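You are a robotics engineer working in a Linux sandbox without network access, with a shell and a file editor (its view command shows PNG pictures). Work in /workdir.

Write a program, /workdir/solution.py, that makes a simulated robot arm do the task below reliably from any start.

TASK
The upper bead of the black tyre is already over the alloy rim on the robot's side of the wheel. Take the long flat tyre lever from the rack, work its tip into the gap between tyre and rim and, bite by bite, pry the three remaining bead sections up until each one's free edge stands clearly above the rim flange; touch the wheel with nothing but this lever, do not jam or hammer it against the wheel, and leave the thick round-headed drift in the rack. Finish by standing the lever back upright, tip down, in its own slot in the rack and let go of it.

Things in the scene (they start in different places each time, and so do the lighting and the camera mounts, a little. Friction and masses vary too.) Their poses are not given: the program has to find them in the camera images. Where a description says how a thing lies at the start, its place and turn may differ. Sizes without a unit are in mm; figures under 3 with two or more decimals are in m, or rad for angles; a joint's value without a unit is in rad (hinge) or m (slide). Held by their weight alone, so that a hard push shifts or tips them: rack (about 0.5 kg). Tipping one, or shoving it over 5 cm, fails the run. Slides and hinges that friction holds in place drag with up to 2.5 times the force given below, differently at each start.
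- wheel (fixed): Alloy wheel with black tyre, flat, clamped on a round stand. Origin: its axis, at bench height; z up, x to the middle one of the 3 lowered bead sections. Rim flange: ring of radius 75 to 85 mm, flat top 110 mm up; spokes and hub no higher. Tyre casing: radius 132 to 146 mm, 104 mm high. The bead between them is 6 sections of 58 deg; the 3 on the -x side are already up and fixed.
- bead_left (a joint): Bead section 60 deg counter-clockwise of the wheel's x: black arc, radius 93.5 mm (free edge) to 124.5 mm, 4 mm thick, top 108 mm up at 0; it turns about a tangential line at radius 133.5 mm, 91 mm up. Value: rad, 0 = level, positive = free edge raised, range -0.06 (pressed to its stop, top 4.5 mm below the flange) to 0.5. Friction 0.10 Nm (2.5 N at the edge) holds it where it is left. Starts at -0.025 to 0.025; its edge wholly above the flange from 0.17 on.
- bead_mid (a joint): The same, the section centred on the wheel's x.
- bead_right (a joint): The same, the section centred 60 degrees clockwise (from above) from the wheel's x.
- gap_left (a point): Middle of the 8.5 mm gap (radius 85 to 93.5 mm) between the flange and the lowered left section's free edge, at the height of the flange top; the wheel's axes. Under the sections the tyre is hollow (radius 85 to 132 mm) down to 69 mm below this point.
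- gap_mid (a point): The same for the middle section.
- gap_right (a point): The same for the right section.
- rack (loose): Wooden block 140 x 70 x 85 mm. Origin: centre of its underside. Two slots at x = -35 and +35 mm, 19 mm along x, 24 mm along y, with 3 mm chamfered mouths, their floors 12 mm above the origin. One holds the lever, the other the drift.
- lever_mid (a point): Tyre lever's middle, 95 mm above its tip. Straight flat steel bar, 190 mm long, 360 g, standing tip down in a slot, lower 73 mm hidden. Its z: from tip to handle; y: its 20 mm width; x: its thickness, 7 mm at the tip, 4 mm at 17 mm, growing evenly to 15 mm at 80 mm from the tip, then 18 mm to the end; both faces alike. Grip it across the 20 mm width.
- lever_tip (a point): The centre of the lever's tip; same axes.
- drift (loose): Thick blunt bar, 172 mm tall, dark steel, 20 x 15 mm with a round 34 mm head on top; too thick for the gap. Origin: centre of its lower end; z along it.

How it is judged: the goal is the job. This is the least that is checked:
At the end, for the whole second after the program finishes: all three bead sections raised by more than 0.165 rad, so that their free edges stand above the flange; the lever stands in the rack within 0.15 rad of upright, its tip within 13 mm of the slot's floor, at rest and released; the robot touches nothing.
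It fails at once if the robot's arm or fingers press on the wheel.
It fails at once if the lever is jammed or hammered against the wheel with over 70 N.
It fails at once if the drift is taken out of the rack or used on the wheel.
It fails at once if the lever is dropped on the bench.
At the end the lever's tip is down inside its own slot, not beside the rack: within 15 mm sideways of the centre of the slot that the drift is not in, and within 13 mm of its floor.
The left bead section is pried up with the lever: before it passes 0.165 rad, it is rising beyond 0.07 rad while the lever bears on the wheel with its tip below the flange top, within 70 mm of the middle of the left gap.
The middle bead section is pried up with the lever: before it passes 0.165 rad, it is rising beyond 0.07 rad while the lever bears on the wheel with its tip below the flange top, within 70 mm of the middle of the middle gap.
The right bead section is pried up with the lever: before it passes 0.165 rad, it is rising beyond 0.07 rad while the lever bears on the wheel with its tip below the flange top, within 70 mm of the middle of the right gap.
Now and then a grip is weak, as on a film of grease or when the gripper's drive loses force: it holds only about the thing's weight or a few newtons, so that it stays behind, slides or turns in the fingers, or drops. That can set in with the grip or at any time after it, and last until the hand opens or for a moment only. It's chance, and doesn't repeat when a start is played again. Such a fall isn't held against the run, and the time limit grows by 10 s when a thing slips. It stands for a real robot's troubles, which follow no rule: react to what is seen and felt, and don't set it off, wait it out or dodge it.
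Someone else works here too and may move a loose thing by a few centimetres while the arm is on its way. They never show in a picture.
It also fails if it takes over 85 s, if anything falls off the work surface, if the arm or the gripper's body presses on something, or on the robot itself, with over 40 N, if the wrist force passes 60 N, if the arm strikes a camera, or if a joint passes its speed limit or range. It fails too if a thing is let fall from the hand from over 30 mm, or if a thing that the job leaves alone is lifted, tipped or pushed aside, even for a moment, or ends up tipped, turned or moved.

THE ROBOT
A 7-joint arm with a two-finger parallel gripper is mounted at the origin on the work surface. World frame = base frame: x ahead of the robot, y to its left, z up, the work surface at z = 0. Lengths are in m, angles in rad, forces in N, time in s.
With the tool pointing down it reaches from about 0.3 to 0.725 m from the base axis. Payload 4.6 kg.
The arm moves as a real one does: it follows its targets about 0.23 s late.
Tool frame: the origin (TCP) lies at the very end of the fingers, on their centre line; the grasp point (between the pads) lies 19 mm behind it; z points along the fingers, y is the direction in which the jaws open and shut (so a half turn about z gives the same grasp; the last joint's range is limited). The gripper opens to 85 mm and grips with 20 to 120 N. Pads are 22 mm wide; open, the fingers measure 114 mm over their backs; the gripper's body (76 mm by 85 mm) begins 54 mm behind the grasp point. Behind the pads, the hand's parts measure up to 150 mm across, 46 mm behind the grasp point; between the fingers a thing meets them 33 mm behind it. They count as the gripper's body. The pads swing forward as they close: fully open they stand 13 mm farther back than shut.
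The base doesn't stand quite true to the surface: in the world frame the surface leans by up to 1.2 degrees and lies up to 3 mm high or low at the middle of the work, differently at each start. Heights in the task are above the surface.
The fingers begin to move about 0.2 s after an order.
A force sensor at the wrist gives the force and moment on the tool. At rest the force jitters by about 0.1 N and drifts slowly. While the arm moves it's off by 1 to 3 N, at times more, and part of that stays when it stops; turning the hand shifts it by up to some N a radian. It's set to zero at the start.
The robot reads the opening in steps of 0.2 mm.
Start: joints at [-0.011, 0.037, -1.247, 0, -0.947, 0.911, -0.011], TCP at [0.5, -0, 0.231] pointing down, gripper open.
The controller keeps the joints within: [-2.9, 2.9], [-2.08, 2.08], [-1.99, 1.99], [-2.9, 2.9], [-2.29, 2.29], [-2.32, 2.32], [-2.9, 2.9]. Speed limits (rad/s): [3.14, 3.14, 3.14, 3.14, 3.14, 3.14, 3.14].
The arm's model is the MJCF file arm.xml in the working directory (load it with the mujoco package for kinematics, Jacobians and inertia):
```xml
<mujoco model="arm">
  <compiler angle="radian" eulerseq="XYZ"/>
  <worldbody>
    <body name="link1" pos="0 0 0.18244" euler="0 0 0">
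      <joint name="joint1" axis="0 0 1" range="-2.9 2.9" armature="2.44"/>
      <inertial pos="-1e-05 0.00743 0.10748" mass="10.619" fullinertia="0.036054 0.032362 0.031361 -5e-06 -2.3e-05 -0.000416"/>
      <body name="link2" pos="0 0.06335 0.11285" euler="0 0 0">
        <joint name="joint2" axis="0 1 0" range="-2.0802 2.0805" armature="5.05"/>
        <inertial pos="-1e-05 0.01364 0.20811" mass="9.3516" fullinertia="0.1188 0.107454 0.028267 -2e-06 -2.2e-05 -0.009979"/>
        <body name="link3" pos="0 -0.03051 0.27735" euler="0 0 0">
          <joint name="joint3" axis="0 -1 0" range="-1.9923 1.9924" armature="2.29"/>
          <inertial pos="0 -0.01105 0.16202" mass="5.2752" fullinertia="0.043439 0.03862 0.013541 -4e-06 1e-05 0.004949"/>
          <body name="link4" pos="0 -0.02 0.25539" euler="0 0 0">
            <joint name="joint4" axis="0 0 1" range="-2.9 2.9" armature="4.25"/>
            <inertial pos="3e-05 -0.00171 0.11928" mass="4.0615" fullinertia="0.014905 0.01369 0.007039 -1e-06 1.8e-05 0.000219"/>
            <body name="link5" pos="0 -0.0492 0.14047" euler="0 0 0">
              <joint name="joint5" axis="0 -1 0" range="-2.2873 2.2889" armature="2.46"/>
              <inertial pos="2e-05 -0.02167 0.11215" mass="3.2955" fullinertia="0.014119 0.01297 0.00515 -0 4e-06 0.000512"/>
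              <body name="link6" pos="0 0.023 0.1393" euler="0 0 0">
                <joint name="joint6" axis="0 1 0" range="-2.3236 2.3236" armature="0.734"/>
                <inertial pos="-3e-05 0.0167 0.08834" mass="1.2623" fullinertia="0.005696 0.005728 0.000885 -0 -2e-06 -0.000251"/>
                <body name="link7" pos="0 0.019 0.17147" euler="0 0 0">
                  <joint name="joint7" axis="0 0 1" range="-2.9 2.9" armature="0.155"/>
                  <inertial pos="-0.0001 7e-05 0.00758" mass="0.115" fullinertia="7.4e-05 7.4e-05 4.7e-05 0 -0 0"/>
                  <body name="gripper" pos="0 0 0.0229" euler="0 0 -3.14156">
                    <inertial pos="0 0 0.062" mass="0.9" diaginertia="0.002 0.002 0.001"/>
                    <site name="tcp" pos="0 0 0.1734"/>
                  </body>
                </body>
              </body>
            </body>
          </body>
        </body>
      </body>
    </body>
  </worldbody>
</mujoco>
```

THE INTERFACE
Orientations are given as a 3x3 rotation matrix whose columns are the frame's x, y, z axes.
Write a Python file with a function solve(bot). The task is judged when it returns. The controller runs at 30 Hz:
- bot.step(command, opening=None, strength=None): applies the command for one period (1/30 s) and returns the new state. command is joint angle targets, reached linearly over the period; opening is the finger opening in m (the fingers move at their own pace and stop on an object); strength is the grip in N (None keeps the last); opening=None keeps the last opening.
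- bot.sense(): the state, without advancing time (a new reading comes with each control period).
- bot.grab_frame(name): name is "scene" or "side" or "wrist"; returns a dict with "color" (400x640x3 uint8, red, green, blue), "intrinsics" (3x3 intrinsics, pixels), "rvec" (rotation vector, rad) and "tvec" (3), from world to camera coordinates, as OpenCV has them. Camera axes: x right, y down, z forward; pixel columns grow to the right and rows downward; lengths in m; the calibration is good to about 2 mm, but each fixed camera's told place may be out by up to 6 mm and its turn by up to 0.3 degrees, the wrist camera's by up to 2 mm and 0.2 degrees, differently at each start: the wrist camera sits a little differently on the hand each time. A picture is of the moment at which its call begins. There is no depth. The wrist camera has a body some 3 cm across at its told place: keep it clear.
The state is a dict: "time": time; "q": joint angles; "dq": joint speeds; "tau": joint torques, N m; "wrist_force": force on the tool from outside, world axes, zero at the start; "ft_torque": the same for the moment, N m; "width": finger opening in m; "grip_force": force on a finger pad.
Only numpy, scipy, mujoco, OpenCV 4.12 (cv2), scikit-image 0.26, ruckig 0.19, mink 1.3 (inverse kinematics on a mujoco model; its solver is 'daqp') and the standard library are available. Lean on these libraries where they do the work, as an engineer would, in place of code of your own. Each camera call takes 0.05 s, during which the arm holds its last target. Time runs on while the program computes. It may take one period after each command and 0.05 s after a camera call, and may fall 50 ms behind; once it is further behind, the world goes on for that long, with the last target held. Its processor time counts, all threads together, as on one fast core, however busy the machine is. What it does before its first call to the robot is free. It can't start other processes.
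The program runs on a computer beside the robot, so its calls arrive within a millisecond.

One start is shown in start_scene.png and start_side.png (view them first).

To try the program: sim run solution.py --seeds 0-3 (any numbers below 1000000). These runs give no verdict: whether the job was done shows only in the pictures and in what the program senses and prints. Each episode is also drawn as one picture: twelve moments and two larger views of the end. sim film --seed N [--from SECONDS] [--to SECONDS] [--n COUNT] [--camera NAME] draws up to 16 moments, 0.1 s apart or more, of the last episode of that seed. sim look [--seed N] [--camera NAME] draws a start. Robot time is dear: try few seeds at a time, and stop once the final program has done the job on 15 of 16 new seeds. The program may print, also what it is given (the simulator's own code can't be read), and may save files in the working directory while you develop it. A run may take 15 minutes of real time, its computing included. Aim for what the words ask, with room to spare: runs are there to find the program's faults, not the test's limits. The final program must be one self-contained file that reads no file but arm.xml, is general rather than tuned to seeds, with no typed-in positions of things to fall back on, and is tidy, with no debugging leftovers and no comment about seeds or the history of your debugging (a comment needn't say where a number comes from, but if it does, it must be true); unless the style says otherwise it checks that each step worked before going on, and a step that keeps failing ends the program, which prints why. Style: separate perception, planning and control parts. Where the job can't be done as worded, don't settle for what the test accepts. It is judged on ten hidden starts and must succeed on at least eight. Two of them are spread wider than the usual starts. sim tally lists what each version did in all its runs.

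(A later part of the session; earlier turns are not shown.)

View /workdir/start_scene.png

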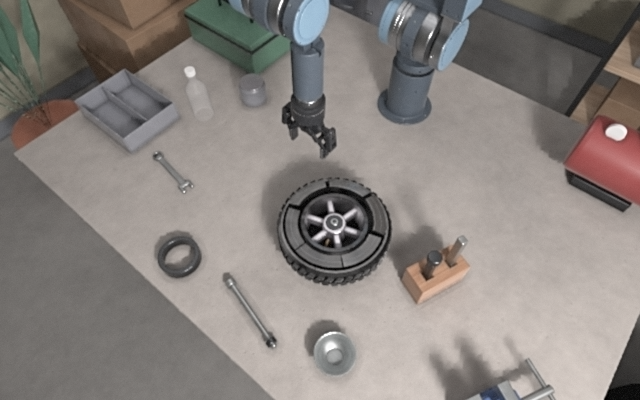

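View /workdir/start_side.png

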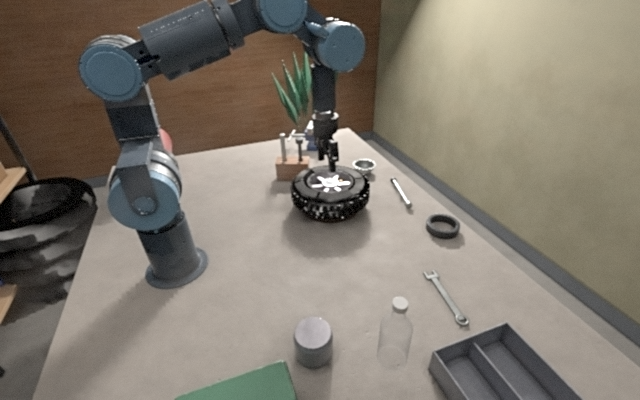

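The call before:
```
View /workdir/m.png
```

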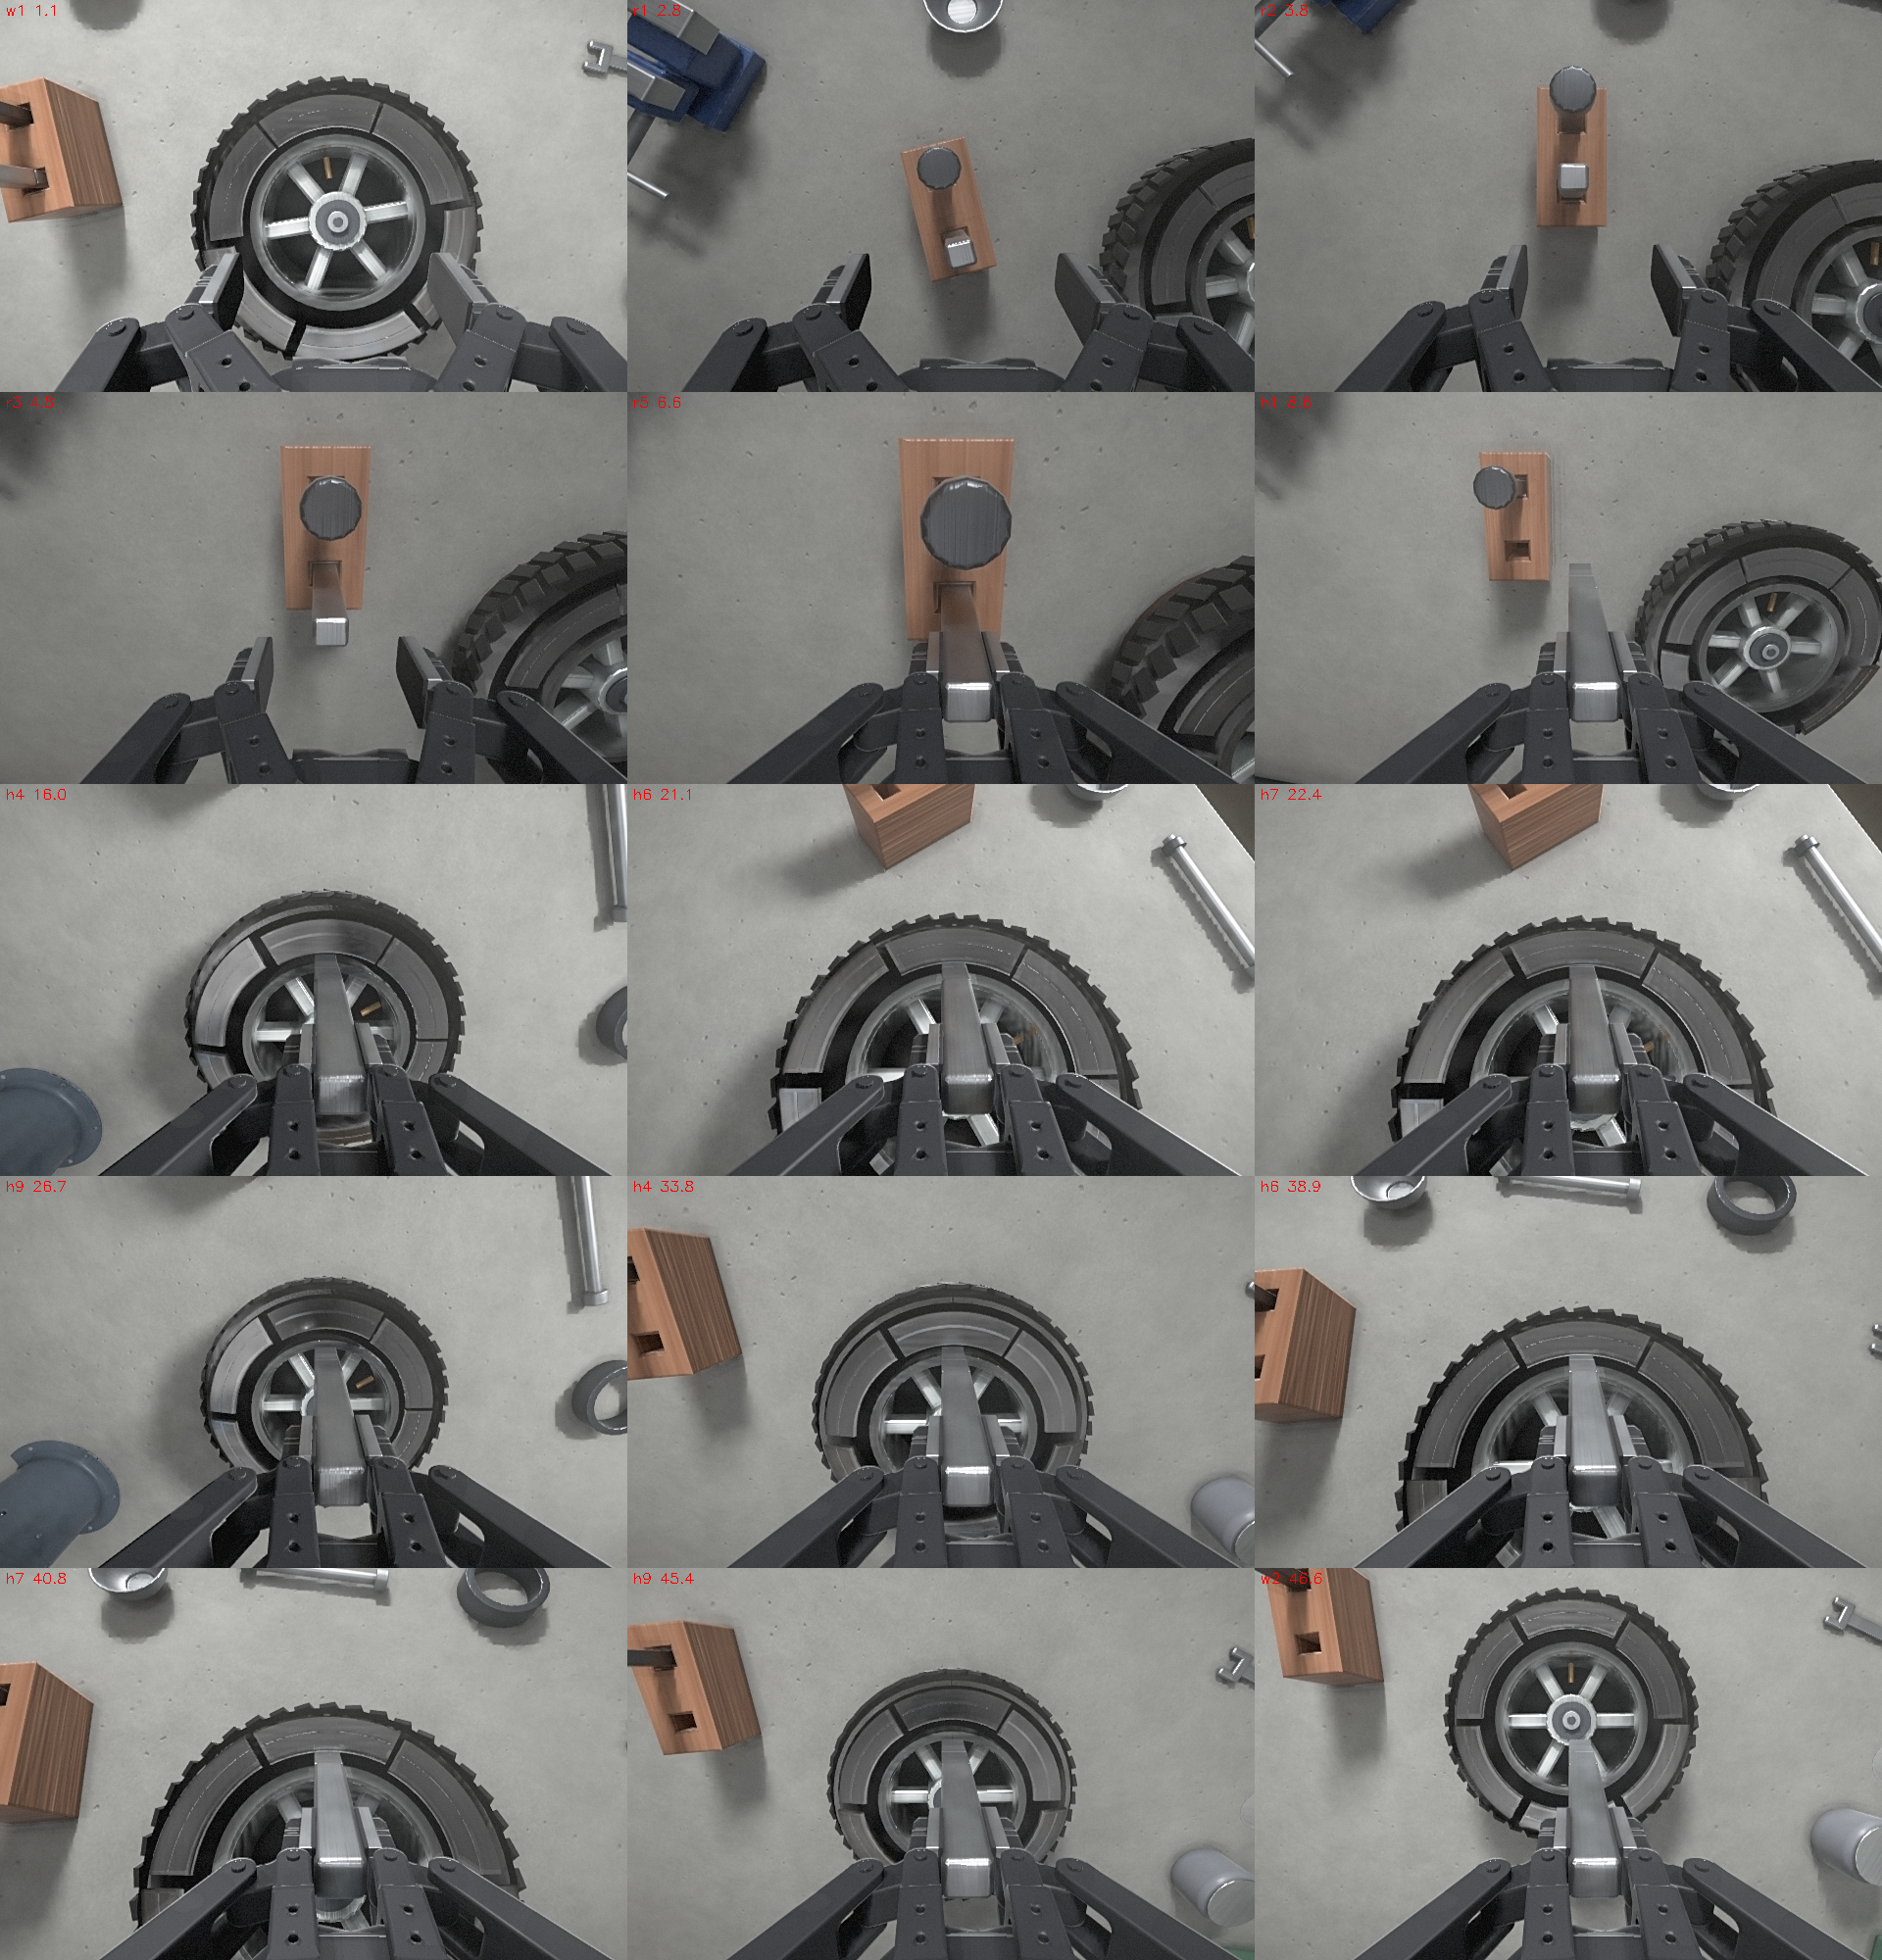

